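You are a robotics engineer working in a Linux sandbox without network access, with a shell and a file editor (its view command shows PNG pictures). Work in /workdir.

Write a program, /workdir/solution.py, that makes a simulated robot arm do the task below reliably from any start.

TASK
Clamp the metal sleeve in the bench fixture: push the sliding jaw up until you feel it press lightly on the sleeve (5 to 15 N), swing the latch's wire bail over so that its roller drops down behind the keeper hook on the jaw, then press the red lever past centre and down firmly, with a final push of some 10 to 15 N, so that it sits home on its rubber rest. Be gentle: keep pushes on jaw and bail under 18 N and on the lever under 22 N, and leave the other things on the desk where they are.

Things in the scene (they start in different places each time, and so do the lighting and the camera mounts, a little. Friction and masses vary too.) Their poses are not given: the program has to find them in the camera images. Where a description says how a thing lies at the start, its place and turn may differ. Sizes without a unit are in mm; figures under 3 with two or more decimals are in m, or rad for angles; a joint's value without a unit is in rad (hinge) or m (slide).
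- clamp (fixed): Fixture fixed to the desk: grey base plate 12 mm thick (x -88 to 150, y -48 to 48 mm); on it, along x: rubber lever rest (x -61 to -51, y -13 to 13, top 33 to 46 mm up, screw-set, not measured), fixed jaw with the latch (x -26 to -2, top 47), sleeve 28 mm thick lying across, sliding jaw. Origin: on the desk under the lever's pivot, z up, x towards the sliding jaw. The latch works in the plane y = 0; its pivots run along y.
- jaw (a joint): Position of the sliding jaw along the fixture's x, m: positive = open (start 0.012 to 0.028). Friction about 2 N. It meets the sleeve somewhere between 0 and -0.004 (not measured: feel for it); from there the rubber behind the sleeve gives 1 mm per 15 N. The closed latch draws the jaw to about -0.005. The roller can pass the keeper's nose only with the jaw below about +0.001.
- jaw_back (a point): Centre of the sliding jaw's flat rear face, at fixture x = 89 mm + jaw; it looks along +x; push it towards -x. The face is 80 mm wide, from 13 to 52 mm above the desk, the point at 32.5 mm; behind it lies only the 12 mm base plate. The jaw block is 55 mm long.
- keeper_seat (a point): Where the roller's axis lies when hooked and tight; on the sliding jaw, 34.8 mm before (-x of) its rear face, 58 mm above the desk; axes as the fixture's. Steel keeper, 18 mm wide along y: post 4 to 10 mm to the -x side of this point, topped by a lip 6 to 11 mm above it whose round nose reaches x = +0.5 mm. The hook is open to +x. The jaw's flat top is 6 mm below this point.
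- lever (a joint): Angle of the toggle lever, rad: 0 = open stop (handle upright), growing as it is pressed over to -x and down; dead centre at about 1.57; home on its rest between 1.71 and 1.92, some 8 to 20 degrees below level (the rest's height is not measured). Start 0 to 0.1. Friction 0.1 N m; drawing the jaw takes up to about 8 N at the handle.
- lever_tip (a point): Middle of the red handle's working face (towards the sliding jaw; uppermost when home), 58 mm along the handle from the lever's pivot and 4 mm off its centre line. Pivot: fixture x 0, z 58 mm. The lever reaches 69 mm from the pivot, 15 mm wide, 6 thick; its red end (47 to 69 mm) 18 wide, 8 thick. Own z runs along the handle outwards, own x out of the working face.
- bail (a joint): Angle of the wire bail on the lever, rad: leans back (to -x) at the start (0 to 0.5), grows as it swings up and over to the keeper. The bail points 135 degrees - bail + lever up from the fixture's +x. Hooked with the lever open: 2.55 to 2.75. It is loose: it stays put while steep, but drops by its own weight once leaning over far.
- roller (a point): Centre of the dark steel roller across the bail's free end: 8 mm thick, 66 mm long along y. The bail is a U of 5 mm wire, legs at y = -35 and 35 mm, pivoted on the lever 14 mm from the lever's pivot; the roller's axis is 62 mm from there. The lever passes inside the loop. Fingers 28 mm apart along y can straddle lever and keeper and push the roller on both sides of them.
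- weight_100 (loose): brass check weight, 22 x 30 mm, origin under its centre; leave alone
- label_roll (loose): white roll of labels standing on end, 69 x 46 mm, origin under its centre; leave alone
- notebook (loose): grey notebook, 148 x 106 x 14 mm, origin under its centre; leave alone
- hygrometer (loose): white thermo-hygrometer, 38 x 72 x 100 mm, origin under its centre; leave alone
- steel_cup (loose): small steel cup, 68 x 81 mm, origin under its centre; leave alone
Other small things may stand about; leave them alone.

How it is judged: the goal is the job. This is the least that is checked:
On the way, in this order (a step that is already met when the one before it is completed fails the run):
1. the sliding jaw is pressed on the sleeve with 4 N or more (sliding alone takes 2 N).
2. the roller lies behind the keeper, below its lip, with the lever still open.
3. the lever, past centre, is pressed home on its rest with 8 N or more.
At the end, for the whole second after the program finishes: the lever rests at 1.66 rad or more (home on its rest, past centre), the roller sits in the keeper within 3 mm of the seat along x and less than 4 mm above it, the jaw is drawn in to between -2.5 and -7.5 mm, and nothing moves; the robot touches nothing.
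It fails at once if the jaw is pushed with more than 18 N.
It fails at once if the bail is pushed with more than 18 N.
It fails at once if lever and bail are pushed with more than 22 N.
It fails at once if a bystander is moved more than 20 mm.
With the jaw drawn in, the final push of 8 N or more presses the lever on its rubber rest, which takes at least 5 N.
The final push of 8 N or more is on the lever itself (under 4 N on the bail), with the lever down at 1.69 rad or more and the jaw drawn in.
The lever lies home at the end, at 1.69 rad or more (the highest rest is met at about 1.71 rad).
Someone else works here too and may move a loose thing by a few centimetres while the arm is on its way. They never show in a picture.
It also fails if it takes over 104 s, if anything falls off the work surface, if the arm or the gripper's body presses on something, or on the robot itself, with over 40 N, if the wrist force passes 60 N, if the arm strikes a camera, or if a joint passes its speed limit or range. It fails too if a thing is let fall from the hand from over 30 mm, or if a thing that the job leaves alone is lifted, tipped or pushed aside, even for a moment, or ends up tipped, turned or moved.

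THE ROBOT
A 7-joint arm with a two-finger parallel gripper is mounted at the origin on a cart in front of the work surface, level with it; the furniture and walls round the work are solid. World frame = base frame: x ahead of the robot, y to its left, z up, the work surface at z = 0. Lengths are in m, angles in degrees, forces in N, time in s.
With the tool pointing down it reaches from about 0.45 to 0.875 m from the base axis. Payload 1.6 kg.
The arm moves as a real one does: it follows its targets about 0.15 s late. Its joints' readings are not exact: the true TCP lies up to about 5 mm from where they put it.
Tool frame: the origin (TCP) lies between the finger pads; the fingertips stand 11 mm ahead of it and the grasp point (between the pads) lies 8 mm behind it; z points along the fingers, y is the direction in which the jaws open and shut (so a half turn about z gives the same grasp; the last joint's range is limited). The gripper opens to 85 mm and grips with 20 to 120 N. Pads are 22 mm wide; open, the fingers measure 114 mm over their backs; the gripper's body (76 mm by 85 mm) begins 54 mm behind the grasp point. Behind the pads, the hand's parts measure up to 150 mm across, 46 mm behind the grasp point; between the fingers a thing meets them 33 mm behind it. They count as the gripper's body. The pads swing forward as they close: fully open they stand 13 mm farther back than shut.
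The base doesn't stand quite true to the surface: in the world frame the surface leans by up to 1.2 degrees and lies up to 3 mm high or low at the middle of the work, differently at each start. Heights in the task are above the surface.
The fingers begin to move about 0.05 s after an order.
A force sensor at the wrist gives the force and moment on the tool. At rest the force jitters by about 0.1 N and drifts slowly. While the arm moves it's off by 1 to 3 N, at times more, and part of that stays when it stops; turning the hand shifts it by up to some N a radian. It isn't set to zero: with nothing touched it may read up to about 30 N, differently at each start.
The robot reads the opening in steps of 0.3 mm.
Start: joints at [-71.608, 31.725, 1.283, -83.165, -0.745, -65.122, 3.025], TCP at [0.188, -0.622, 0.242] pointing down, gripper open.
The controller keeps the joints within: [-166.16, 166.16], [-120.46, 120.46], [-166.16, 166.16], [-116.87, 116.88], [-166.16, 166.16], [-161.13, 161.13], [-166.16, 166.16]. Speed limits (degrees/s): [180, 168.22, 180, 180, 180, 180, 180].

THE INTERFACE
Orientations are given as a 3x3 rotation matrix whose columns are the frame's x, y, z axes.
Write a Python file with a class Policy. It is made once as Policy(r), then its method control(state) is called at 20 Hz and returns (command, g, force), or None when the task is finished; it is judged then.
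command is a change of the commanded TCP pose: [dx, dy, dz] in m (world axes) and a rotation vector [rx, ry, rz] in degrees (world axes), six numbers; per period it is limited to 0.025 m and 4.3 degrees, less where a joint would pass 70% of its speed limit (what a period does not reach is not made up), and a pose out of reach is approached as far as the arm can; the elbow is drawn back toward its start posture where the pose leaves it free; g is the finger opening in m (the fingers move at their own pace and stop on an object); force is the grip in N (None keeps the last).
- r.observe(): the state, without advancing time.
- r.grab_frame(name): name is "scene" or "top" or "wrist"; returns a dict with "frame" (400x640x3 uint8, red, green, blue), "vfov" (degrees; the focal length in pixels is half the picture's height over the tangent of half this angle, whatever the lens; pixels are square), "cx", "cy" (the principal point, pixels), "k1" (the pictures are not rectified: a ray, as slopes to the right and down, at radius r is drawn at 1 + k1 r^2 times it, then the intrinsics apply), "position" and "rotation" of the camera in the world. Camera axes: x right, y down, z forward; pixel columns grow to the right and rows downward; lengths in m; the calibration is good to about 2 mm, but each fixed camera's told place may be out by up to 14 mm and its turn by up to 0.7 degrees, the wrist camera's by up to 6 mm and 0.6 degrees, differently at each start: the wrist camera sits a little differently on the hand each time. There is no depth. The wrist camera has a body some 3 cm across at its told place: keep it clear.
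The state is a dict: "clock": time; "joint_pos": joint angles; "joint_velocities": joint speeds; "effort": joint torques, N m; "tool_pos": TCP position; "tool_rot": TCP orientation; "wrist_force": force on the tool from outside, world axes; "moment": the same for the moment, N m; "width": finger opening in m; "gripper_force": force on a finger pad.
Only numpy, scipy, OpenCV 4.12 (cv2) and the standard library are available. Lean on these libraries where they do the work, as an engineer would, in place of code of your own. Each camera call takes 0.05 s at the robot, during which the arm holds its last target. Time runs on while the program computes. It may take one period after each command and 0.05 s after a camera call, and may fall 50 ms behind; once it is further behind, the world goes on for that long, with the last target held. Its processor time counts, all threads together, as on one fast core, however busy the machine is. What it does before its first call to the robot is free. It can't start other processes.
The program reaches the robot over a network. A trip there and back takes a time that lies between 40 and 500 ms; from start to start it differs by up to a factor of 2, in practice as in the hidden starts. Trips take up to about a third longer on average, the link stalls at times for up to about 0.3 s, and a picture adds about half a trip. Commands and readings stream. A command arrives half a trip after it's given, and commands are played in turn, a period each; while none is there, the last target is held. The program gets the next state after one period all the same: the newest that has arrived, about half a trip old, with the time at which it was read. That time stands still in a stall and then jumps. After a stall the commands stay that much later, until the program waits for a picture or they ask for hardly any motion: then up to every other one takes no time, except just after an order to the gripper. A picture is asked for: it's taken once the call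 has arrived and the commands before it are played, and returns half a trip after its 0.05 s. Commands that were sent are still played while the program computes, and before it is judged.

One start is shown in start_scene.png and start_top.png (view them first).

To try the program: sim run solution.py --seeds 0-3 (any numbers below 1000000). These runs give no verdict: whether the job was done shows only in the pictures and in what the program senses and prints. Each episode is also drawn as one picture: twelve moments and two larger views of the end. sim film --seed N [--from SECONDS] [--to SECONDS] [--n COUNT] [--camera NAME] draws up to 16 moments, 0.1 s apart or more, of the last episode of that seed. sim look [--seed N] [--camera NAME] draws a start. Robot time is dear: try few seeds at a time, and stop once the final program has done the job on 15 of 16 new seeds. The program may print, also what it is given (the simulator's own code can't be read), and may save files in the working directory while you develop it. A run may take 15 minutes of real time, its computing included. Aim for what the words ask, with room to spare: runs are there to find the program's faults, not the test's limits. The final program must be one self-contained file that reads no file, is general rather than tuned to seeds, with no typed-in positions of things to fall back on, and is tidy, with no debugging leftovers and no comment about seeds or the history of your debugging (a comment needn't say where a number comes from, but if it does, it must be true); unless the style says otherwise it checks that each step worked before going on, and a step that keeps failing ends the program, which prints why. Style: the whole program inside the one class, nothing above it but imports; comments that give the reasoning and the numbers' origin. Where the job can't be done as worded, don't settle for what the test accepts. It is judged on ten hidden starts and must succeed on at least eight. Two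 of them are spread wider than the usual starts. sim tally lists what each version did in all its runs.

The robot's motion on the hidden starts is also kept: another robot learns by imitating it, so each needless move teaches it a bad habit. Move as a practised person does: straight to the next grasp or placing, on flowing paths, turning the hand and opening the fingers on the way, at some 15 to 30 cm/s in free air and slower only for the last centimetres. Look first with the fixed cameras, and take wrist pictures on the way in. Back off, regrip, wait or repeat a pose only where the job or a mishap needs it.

View /workdir/start_scene.png

View /workdir/start_top.png

```bash
cd /workdir; ls -la; sim --help; sim run --help; sim film --help; sim look --help; nproc; python3 -c "import cv2,scipy,numpy;print(cv2.__version__,scipy.__version__,numpy.__version__)"
```

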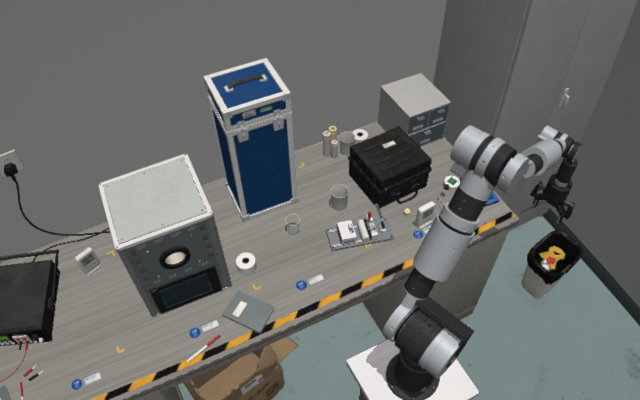

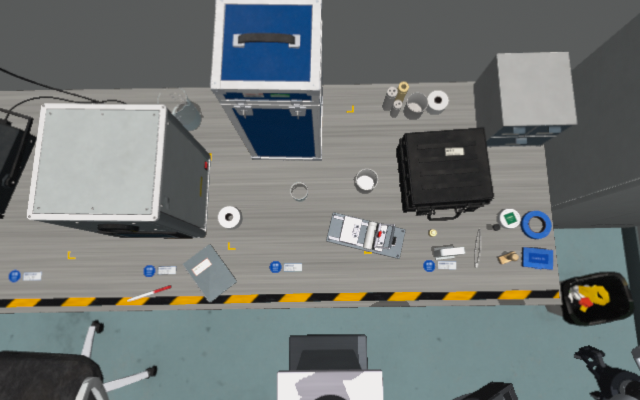

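```text
total 620
drwxr-xr-x  3 agent agent   4096 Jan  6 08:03 .
drwxr-xr-x 23 root  root    4096 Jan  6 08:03 ..
drwxr-xr-x  2 agent agent   4096 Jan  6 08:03 pics
-rw-r--r--  1 agent agent 350547 Jan  1  1970 start_scene.png
-rw-r--r--  1 agent agent 267514 Jan  1  1970 start_top.png
usage: sim [-h] {run,look,film,tally} ...

positional arguments:
  {run,look,film,tally}

options:
  -h, --help            show this help message and exit
usage: sim run [-h] [--seeds SEEDS] [--film] program

positional arguments:
  program

options:
  -h, --help     show this help message and exit
  --seeds SEEDS
  --film
usage: sim film [-h] [--seed SEED] [--from START] [--to STOP] [--n N]
                [--camera CAMERA]

options:
  -h, --help       show this help message and exit
  --seed SEED
  --from START
  --to STOP
  --n N
  --camera CAMERA
usage: sim look [-h] [--seed SEED] [--camera CAMERA]

options:
  -h, --help       show this help message and exit
  --seed SEED
  --camera CAMERA
4
4.12.0 1.16.1 2.3.5
```

```bash
cd /workdir; for s in 0 1 2 3 4 5; do sim look --seed $s --camera top; done; sim look --seed 0 --camera wrist; sim look --seed 0; ls pics; sim tally
```

```text
picture: /workdir/pics/look_1.png
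picture: /workdir/pics/look_2.png
picture: /workdir/pics/look_3.png
picture: /workdir/pics/look_4.png
picture: /workdir/pics/look_5.png
picture: /workdir/pics/look_6.png
picture: /workdir/pics/look_7.png
picture: /workdir/pics/look_8.png
look_1.png
look_2.png
look_3.png
look_4.png
look_5.png
look_6.png
look_7.png
look_8.png
no runs yet
```

```bash
cd /workdir; python3 -c "
import cv2,numpy as np
im=[cv2.imread(f'pics/look_{i}.png') for i in range(1,9)]
print([i.shape for i in im])
im=[cv2.resize(i,(640,400)) for i in im]
cv2.imwrite('m.png',np.vstack([np.hstack(im[i:i+2]) for i in range(0,8,2)]))"
```

View /workdir/m.png

```text
[(400, 640, 3), (400, 640, 3), (400, 640, 3), (400, 640, 3), (400, 640, 3), (400, 640, 3), (400, 640, 3), (400, 640, 3)]
```

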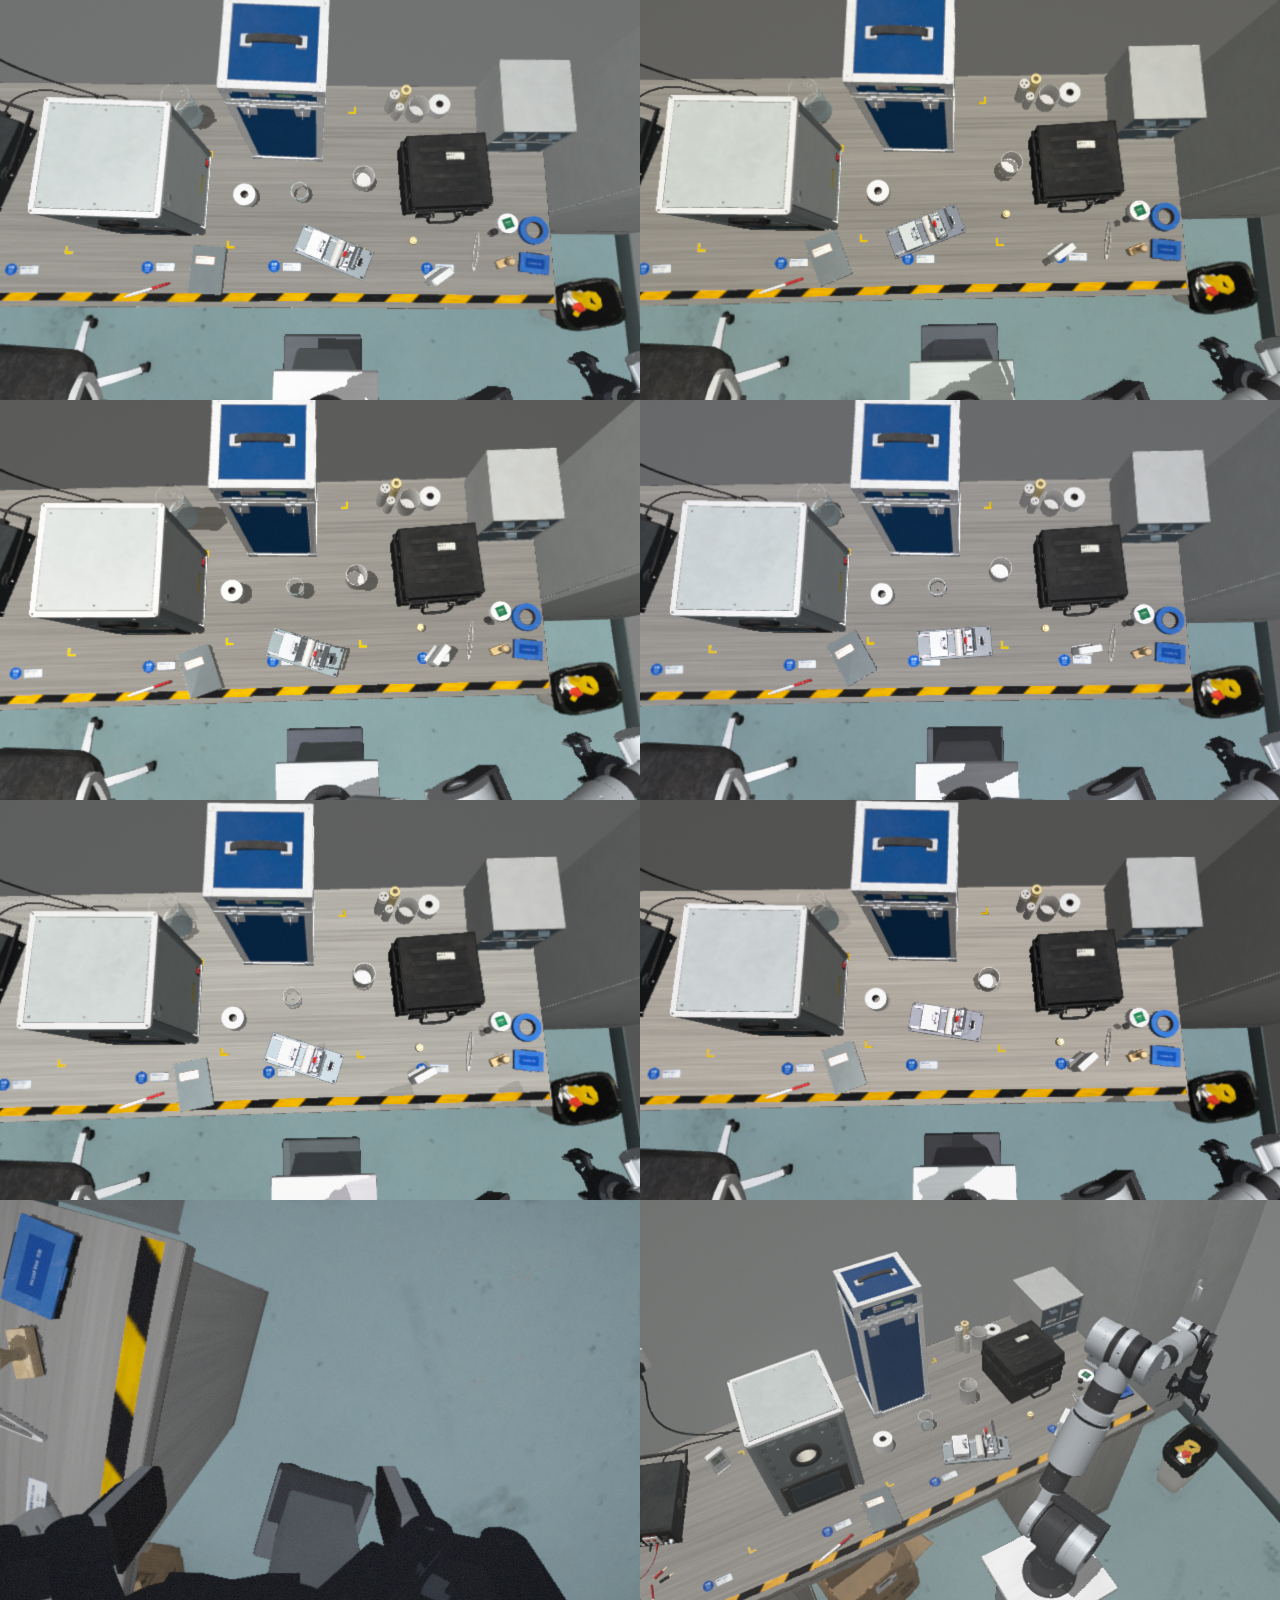

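```bash
cd /workdir; mkdir -p data; cat > probe0.py <<'E'
import numpy as np, pickle, time, os
class Policy:
    def __init__(s,r):
        s.r=r
    def control(s,st):
        d={'state':st}
        for n in ('top','scene','wrist'):
            d[n]=s.r.grab_frame(n)
            print(n,{k:(np.round(v,4).tolist()) for k,v in d[n].items() if k!='frame'}, s.r.observe()['clock'])
        print(st)
        i=0
        while os.path.exists(f'/workdir/data/p0_{i}.pkl'): i+=1
        pickle.dump(d,open(f'/workdir/data/p0_{i}.pkl','wb'))
        return None
E
sim run probe0.py --seeds 0; ls data
```

```text
seed 0: ran (1.97 s)
  peaks (forces smoothed over 0.04 s; joint_speed as a share of its limit): {'wrist_N': 0.02, 'joint_speed': 0.0}
  printed:
    top {'vfov': 49.4291, 'cx': 317.4433, 'cy': 201.4242, 'k1': 0.0152, 'position': [0.4417, 0.0143, 1.4028], 'rotation': [[-0.0031, -0.9856, 0.1688], [-1.0, 0.0046, 0.0088], [-0.0095, -0.1688, -0.9856]]} 0.1667
    scene {'vfov': 40.2439, 'cx': 314.366, 'cy': 212.2582, 'k1': -0.1862, 'position': [-0.4499, 0.5132, 1.6315], 'rotation': [[-0.4714, -0.6893, 0.5501], [-0.8814, 0.3902, -0.2663], [-0.0311, -0.6104, -0.7915]]} 0.3833
    wrist {'vfov': 58.9351, 'cx': 321.2183, 'cy': 201.5998, 'k1': -0.0699, 'position': [0.1842, -0.6947, 0.3732], 'rotation': [[-0.9576, -0.2775, -0.0767], [-0.2879, 0.923, 0.2552], [-0.0, 0.2664, -0.9639]]} 0.6083
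    {'clock': 0.0, 'joint_pos': array([-71.60782276,  31.76299784,   1.287422  , -83.22441627,
            -0.74034856, -65.12110038,   3.02542966]), 'joint_velocities': array([-0.05381785, -0.01968004, -0.03692718,  0.0031876 ,  0.02876476,
            0.0692391 ,  0.0169724 ]), 'effort': array([-2.29958077e-01, -4.06984247e+01, -1.68127483e+00,  1.27726806e+01,
           -5.45635523e-01,  1.91811125e-02,  1.81281569e-02]), 'tool_pos': array([ 0.18751875, -0.62182986,  0.24143928]), 'tool_rot': array([[ 2.88767291e-01, -9.57399194e-01, -4.84299048e-04],
           [-9.57397714e-01, -2.88767697e-01,  1.68385762e-03],
           [-1.75197385e-03, -2.25762023e-05, -9.99998465e-01]]), 'wrist_force': array([  4.89783004,   9.40092763, -15.74574301]), 'moment': array([ 0.3197881 , -0.01575156,  0.08885336]), 'gripper_force': 0.0, 'width': 0.08549999999999999}
1 run
p0_0.pkl
```

```bash
cd /workdir; python3 -c "
import cv2,numpy as np,pickle
c=[(335,252),(285,232),(312,252),(315,243),(303,257),(306,222)]
im=[cv2.resize(cv2.imread(f'pics/look_{i+1}.png')[y-35:y+35,x-55:x+55],None,fx=6,fy=6,interpolation=cv2.INTER_CUBIC) for i,(x,y) in enumerate(c)]
cv2.imwrite('m.png',np.vstack([np.hstack(im[i:i+2]) for i in range(0,6,2)]))
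d=pickle.load(open('data/p0_0.pkl','rb'))
c=d['top'];R=np.array(c['rotation']);f=200/np.tan(np.radians(c['vfov']/2))
def bp(u,v,z):
    r=R@[(u-c['cx'])/f,(v-c['cy'])/f,1];return c['position']+r*(z-c['position'][2])/r[2]
for p in [(335,252,0.01),(345,250,.12),(69,250,0),(230,245,0),(352,111,0),(402,212,0),(208,230,0),(255,157,0),(322,157,0),(320,303,0),(437,275,0)]: print(p,bp(*p))
cv2.imwrite('w.png',cv2.resize(d['wrist']['frame'][:,:,::-1],None,fx=2,fy=2))
"
```

View /workdir/m.png

```text
(335, 252, 0.01) [ 0.5164144  -0.02874942  0.01      ]
(345, 250, 0.12) [ 0.51624966 -0.05477066  0.12      ]
(69, 250, 0) [0.52646941 0.83007449 0.        ]
(230, 245, 0) [0.54063212 0.30934632 0.        ]
(352, 111, 0) [ 0.9927081  -0.09144465  0.        ]
(402, 212, 0) [ 0.64570226 -0.24839494  0.        ]
(208, 230, 0) [0.58947966 0.38241243 0.        ]
(255, 157, 0) [0.83337192 0.2347922  0.        ]
(322, 157, 0) [0.83209252 0.01113986 0.        ]
(320, 303, 0) [0.35736949 0.01974395 0.        ]
(437, 275, 0) [ 0.44315177 -0.352064    0.        ]
```

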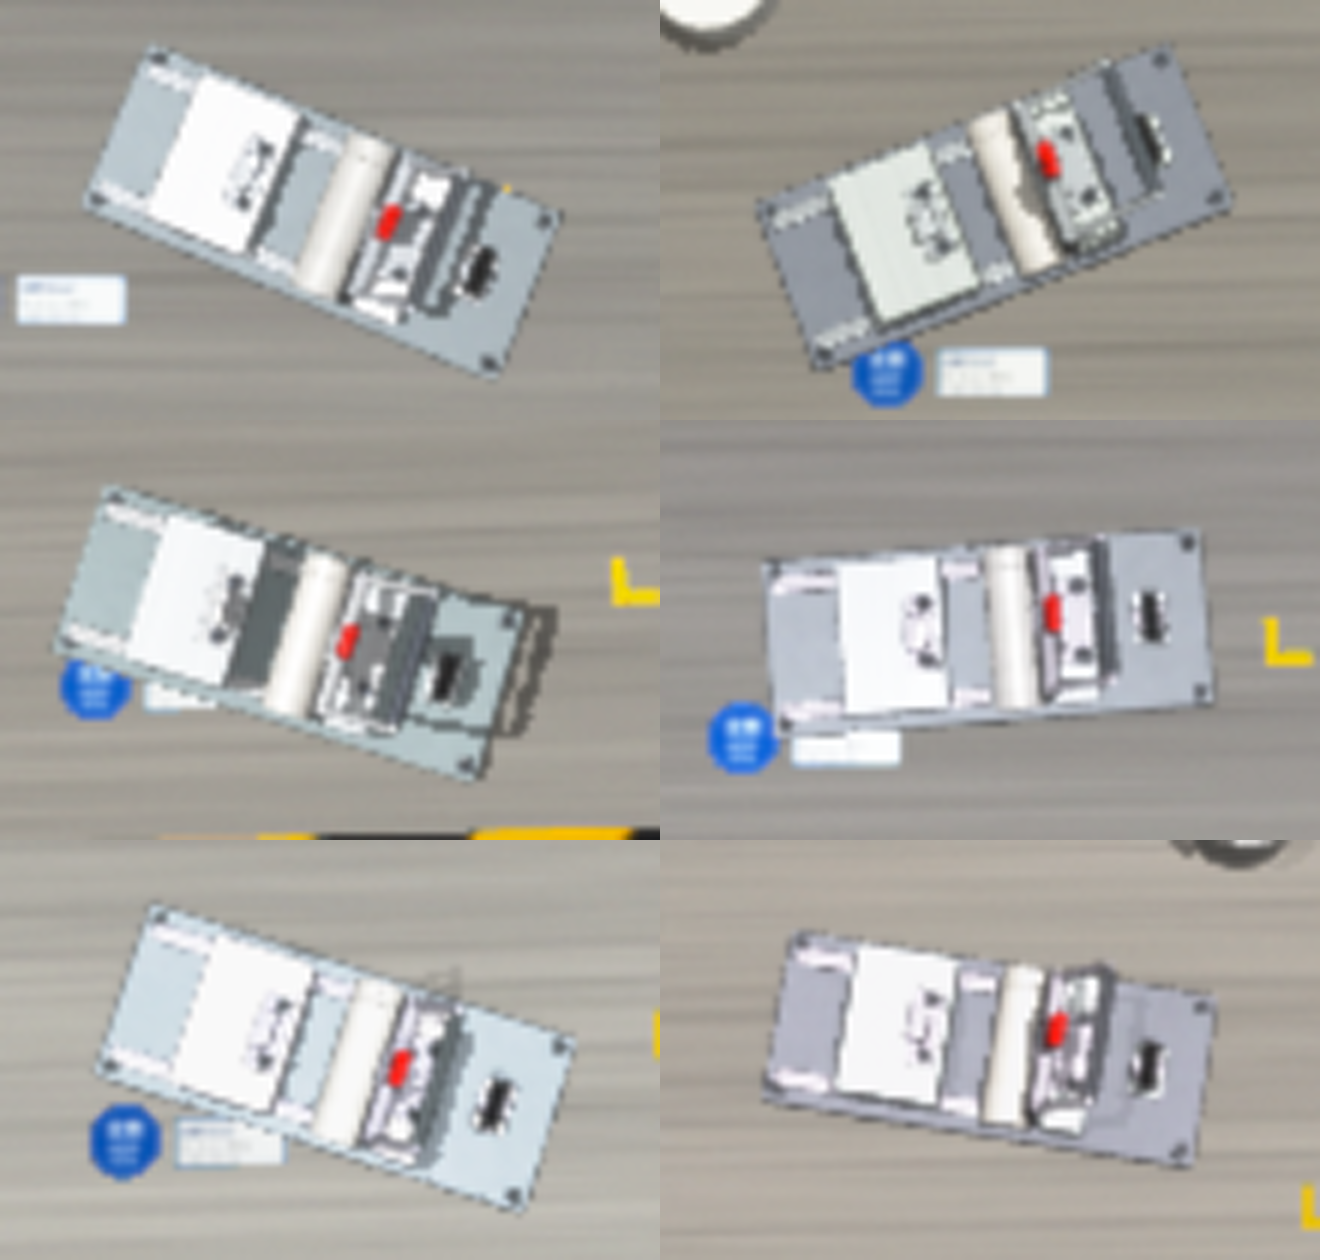

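```bash
cd /workdir; cat > probe1.py <<'E'
import numpy as np, pickle, os, cv2
from scipy.spatial.transform import Rotation as Rot
from scipy.ndimage import map_coordinates
def proj(c,P):
    q=(P-np.array(c['position']))@np.array(c['rotation']); s=q[...,:2]/q[...,2:]
    f=200/np.tan(np.radians(c['vfov']/2))
    return s*(1+c['k1']*(s**2).sum(-1,keepdims=True))*f+[c['cx'],c['cy']]
def bp(c,uv,z):
    f=200/np.tan(np.radians(c['vfov']/2)); d=(np.array(uv)-[c['cx'],c['cy']])/f; s=d
    for _ in range(8): s=d/(1+c['k1']*s@s)
    r=np.array(c['rotation'])@[*s,1]; p=np.array(c['position']); return p+r*(z-p[2])/r[2]
def coarse(c):
    im=c['frame'].astype(float); g=im.mean(2)
    red=(im[...,0]-im[...,1:].max(2)>70)&(im[...,0]>2*im[...,1:].max(2))
    n,l,st,ce=cv2.connectedComponentsWithStats(red.astype(np.uint8))
    br=np.array([[x,y,52] for x in (85,93,100) for y in (-30,-15,0,15,30)]+[[14,y,40] for y in(-30,-20,20,30)])/1e3
    dk=np.array([[-56,y,40] for y in (-6,0,6)])/1e3
    md=np.array([[x,y,12] for x in (-75,135) for y in (-20,20)])/1e3
    out=[]
    for k in range(1,n):
        p=bp(c,ce[k],.122);p[2]=0
        for a in range(0,360,2):
            R=Rot.from_euler('z',a,degrees=True).as_matrix()
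            v=[map_coordinates(g,proj(c,P@R.T+p).T[::-1],order=1) for P in(br,dk,md)]
            out.append((v[0].mean()-v[0].std()-v[1].mean()-v[2].std(),a,p))
    return max(out,key=lambda t:t[0])
class Policy:
    def __init__(s,r):
        s.r=r; s.gen=s.run(); s.log=[]; s.pics=[]; s.g=.085
    def control(s,st):
        s.st=st
        c=next(s.gen,None)
        if c is None:
            i=0
            while os.path.exists(f'/workdir/data/p1_{i}.pkl'): i+=1
            pickle.dump((s.log,s.pics),open(f'/workdir/data/p1_{i}.pkl','wb')); return None
        s.log.append((st,s.p.copy(),s.R.copy()))
        return c,s.g,20
    def pic(s,n='wrist'):
        c=s.r.grab_frame(n); c['st']=s.r.observe(); c['name']=n; s.pics.append(c); return c
    def go(s,p,R,T,rv=None):
        p0=s.p.copy(); n=int(T*20); u=np.linspace(0,1,n+1); u=u*u*(3-2*u)
        if rv is None: rv=Rot.from_matrix(R@s.R.T).as_rotvec(degrees=True)
        for d in np.diff(u):
            s.p=s.p+(p-p0)*d; s.R=Rot.from_rotvec(rv*d,degrees=True).as_matrix()@s.R
            yield np.r_[(p-p0)*d,rv*d]
    def wait(s,T):
        for _ in range(int(T*20)): yield np.zeros(6)
    def run(s):
        s.p=s.st['tool_pos'].copy(); s.R=s.st['tool_rot'].copy()
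        c=s.pic('top'); s.pic(); sc,a,o=coarse(c); print(sc,a,o)
        F=Rot.from_euler('z',a,degrees=True).as_matrix()
        A=F@np.diag([-1,1,-1.]); B=F@np.diag([1,-1,-1.])
        s.g=.028
        yield from s.go(np.array([.5,-.35,.24]),A,2)
        for q in ([.03,0,.2],[.1,0,.15],[.13,0,.10]):
            yield from s.go(o+F@q,A,1.5); yield from s.wait(.5); s.pic(); print(s.st['joint_pos'].round(), s.st['tool_pos']-s.p)
        yield from s.go(o+F@[.06,0,.2],A,1.)
        yield from s.go(o+F@[.03,0,.2],B,3.5,rv=np.array([0,0,180.]))
        for q in ([.03,0,.2],[-.03,0,.17],[.02,0,.17]):
            yield from s.go(o+F@q,B,1); yield from s.wait(.5); s.pic(); print(s.st['joint_pos'].round(), s.st['tool_pos']-s.p)
E
sim run probe1.py --seeds 0; python3 -c "
import cv2,numpy as np,pickle
l,p=pickle.load(open('data/p1_0.pkl','rb'))
im=[c['frame'][:,:,::-1] for c in p[2:]]
cv2.imwrite('m.png',np.vstack([np.hstack(im[i:i+2]) for i in range(0,6,2)]))"
```

View /workdir/m.png

```text
seed 0: ran (20.22 s, 0.14 s of it while the program computed)
  peaks (forces smoothed over 0.04 s; joint_speed as a share of its limit): {'wrist_N': 0.72, 'joint_speed': 0.39}
  printed:
    169.63793865419584 68 [ 0.50561559 -0.05248388  0.        ]
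    [   1.   22.   -1. -106.    0.  -52.  112.] [-0.00027547 -0.00120696  0.00077838]
    [   8.   28.   -2. -105.    1.  -47.  118.] [ 0.00017543 -0.00030057  0.00104731]
    [  11.   34.   -2. -104.    2.  -42.  120.] [1.82332488e-04 9.54107671e-05 1.03037315e-03]
    [  -7.   20.    9. -108.   -4.  -52.  -64.] [ 0.00022762 -0.00048463  0.0008276 ]
    [  -8.   22.    2. -111.   -1.  -47.  -73.] [-0.00084896 -0.00100351  0.00046908]
    [  -1.   24.   -0. -109.    0.  -48.  -69.] [ 4.93878675e-05 -7.41601598e-04  8.88377866e-04]
seed 0 drawn, picture: /workdir/pics/film_2_0.png
1 run
```

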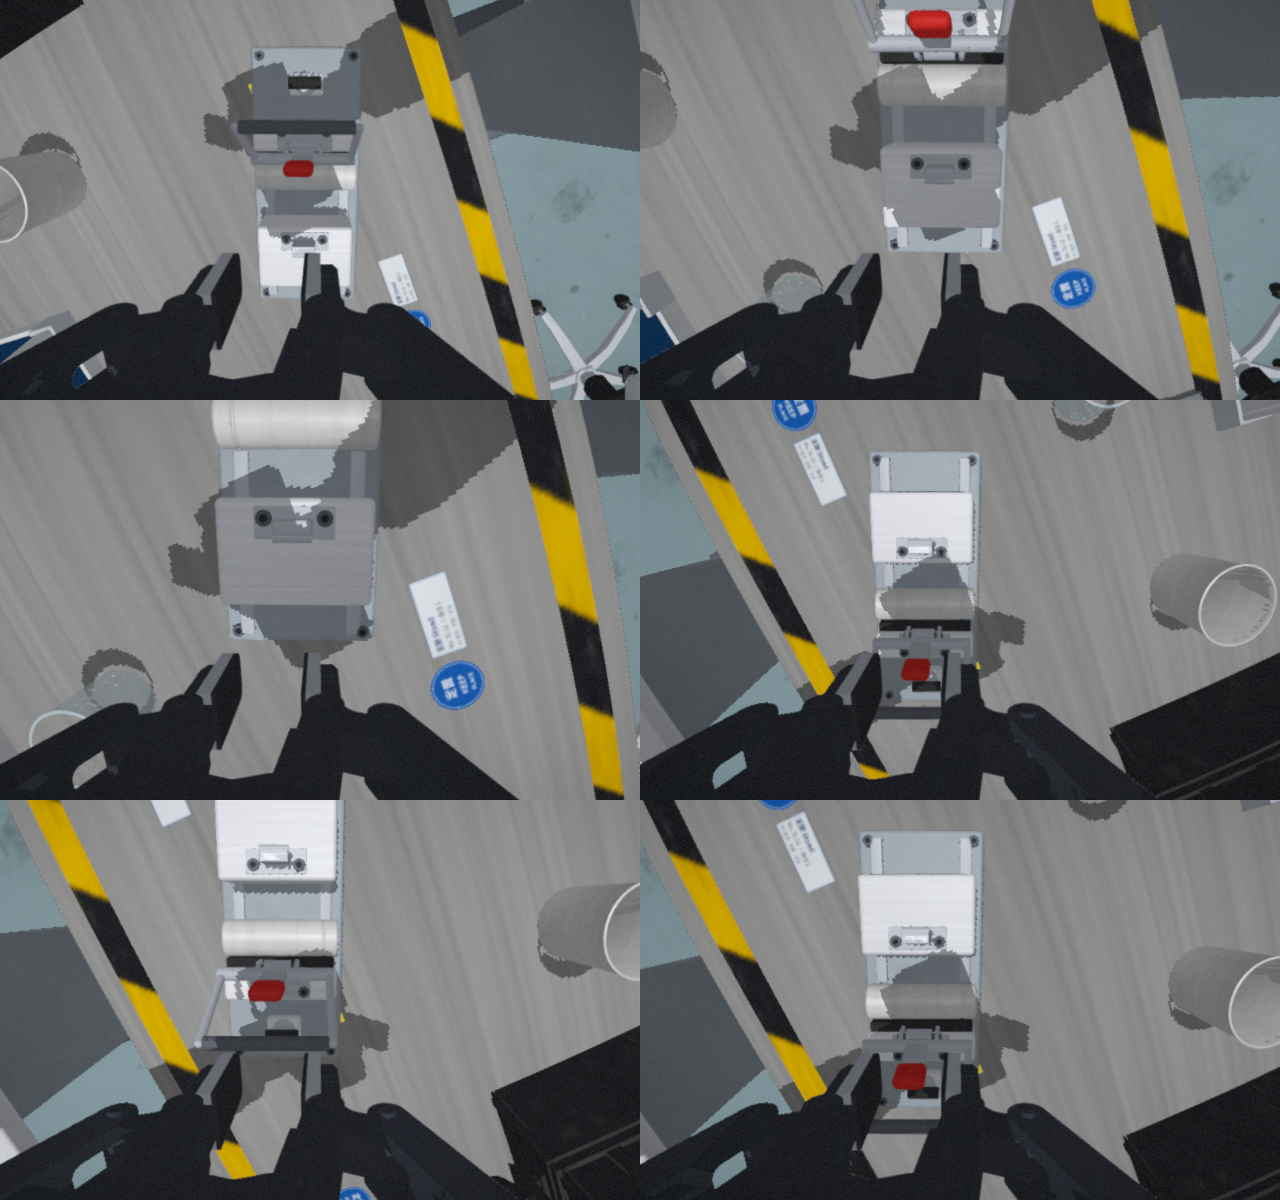

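```bash
cd /workdir; python3 -c "
import cv2,numpy as np,pickle
l,p=pickle.load(open('data/p1_0.pkl','rb'))
def z(i,x,y,w,h,k): return cv2.resize((255*(p[i]['frame'][y:y+h,x:x+w,::-1]/255)**.7).astype(np.uint8),None,fx=k,fy=k,interpolation=cv2.INTER_CUBIC)
cv2.imwrite('m.png',np.hstack([z(2,190,35,190,290,4),z(4,190,35,190,290,4)]))
cv2.imwrite('w.png',np.hstack([z(3,190,0,190,290,4),z(6,190,10,190,290,4)]))
for c in p[1:]:
    R=c['st']['tool_rot'];print(R.T@(c['position']-c['st']['tool_pos']),(R.T@c['rotation']).round(4).tolist(),c['st']['width'])
t=np.array([a[0]['clock'] for a in l]);print(np.diff(t).round(2))
F=np.array([a[0]['wrist_force'] for a in l]);print(F[::4].round(1).T)
"
```

View /workdir/m.png

View /workdir/w.png

View /workdir/pics/film_2_0.png

```text
[ 0.06856988  0.02417239 -0.13191088] [[-0.0009, -0.9643, -0.2647], [1.0, -0.0008, -0.0003], [0.0, -0.2647, 0.9643]] 0.08549999999999999
[ 0.06875254  0.02416485 -0.13194382] [[-0.001, -0.9644, -0.2645], [1.0, -0.001, -0.0003], [0.0, -0.2645, 0.9644]] 0.02793
[ 0.06854811  0.02419168 -0.13197134] [[-0.0009, -0.9643, -0.2648], [1.0, -0.0009, -0.0003], [0.0001, -0.2648, 0.9643]] 0.02793
[ 0.06846818  0.02420257 -0.13198617] [[-0.0008, -0.9643, -0.2649], [1.0, -0.0008, -0.0003], [0.0001, -0.2649, 0.9643]] 0.02793
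[ 0.06859375  0.0241427  -0.13192296] [[-0.0007, -0.9643, -0.2647], [1.0, -0.0007, -0.0003], [0.0001, -0.2647, 0.9643]] 0.02793
[ 0.06833629  0.02401671 -0.13179229] [[-0.0012, -0.9643, -0.2648], [1.0, -0.001, -0.0008], [0.0005, -0.2648, 0.9643]] 0.02793
[ 0.06851215  0.02419453 -0.13193505] [[-0.001, -0.9643, -0.2647], [1.0, -0.001, -0.0003], [-0.0, -0.2647, 0.9643]] 0.02793
[0.57 0.05 0.05 0.05 0.05 0.05 0.05 0.05 0.05 0.05 0.05 0.05 0.05 0.05
 0.05 0.05 0.05 0.05 0.05 0.05 0.05 0.05 0.05 0.05 0.05 0.05 0.05 0.05
 0.05 0.05 0.05 0.05 0.05 0.05 0.05 0.05 0.05 0.05 0.05 0.05 0.05 0.05
 0.05 0.05 0.05 0.05 0.05 0.05 0.05 0.05 0.05 0.05 0.05 0.05 0.05 0.05
 0.05 0.05 0.05 0.05 0.05 0.05 0.05 0.05 0.05 0.05 0.05 0.05 0.05 0.05
 0.05 0.05 0.05 0.05 0.05 0.05 0.05 0.05 0.05 0.05 0.27 0.05 0.05 0.05
 0.05 0.05 0.05 0.05 0.05 0.05 0.05 0.05 0.05 0.05 0.05 0.05 0.05 0.05
 0.05 0.05 0.05 0.05 0.05 0.05 0.05 0.05 0.05 0.05 0.05 0.05 0.05 0.05
 0.05 0.05 0.05 0.05 0.05 0.05 0.05 0.05 0.27 0.05 0.05 0.05 0.05 0.05
 0.05 0.05 0.05 0.05 0.05 0.05 0.05 0.05 0.05 0.05 0.05 0.05 0.05 0.05
 0.05 0.05 0.05 0.05 0.05 0.05 0.05 0.05 0.05 0.05 0.05 0.05 0.05 0.05
 0.05 0.05 0.05 0.05 0.05 0.05 0.28 0.05 0.05 0.05 0.05 0.05 0.05 0.05
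 0.05 0.05 0.05 0.05 0.05 0.05 0.05 0.05 0.05 0.05 0.05 0.05 0.05 0.05
 0.05 0.05 0.05 0.05 0.05 0.05 0.05 0.05 0.05 0.05 0.05 0.05 0.05 0.05
 0.05 0.05 0.05 0.05 0.05 0.05 0.05 0.05 0.05 0.05 0.05 0.05 0.05 0.05
 0.05 0.05 0.05 0.05 0.05 0.05 0.05 0.05 0.05 0.05 0.05 0.05 0.05 0.05
 0.05 0.05 0.05 0.05 0.05 0.05 0.05 0.05 0.05 0.05 0.05 0.05 0.05 0.05
 0.05 0.05 0.05 0.05 0.05 0.05 0.05 0.05 0.05 0.05 0.05 0.05 0.05 0.05
 0.05 0.05 0.05 0.05 0.05 0.05 0.05 0.05 0.05 0.05 0.05 0.05 0.05 0.05
 0.05 0.05 0.05 0.05 0.05 0.05 0.05 0.05 0.05 0.05 0.05 0.05 0.05 0.05
 0.27 0.05 0.05 0.05 0.05 0.05 0.05 0.05 0.05 0.05 0.05 0.05 0.05 0.05
 0.05 0.05 0.05 0.05 0.05 0.05 0.05 0.05 0.05 0.05 0.05 0.05 0.05 0.05
 0.05 0.05 0.28 0.05 0.05 0.05 0.05 0.05 0.05 0.05 0.05 0.05 0.05 0.05
 0.05 0.05 0.05 0.05 0.05 0.05 0.05 0.05 0.05 0.05 0.05 0.05 0.05 0.05
 0.05 0.05 0.05]
[[  4.9   4.9   4.3   4.6   3.9   4.5   6.3   7.4   5.3   6.7   5.8   7.
    7.5   6.6   7.9   7.5   5.3   6.1   6.7   6.3   6.6   6.6   5.6   6.6
    6.5   6.8   7.5   6.5   6.5   6.3   6.6   6.4   6.6   6.7   6.4   6.4
    5.9   6.3   6.8   6.8   6.4   6.3   7.7   6.1   5.6   6.1   6.5   6.7
    5.4   6.    4.9   5.1   4.1   3.3   3.2   2.4   1.    1.1   0.5   1.1
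    1.5   2.1   2.1   1.5   1.6   1.9   1.8   1.8   1.8   2.    1.9   2.1
    2.3   1.7   2.1   1.3   1.7   2.1   2.1   1.8   2.4   2.2   1.9   1.3
    1.9]
 [  9.4   9.3   8.8   9.8   9.3  10.   10.1   9.5   9.4  10.    8.5   8.9
    7.6   8.2   6.7   8.4   8.5   9.2   8.    8.8   8.6   8.6   8.    8.5
    8.8   8.    8.4   8.7   8.5   8.4   8.7   8.7   8.5   8.7   8.8   8.5
    8.4   7.8   8.5   8.5   8.3   8.5   8.6   9.1  10.1   9.5   8.5   8.5
    7.9   8.9   9.8   9.2  10.    9.1   9.3   8.3   9.    8.3   7.3   5.4
    5.9   5.    4.8   4.1   4.7   4.5   4.6   4.7   4.5   4.6   4.7   4.4
    4.6   4.3   4.2   3.6   4.4   4.6   4.5   4.    4.8   4.8   4.6   4.
    4.5]
 [-15.7 -15.9 -16.6 -15.8 -16.2 -15.5 -16.3 -15.8 -15.6 -15.3 -15.8 -16.6
  -16.1 -16.1 -16.3 -16.8 -15.6 -16.4 -16.2 -16.2 -15.8 -15.9 -16.2 -15.1
  -14.8 -15.4 -15.4 -15.4 -15.5 -15.8 -15.6 -15.7 -15.6 -15.9 -15.6 -15.6
  -15.6 -16.  -16.1 -16.  -15.5 -15.7 -15.7 -15.8 -16.6 -15.2 -15.8 -15.6
  -15.5 -16.1 -16.2 -16.  -15.5 -15.7 -16.  -15.7 -16.6 -15.9 -16.  -15.7
  -15.5 -15.8 -16.3 -15.5 -15.3 -15.7 -15.8 -15.9 -15.8 -15.8 -15.8 -15.7
  -15.5 -15.8 -16.  -15.6 -16.1 -15.9 -15.6 -16.2 -16.3 -15.6 -15.6 -16.2
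  -15.7]]
```

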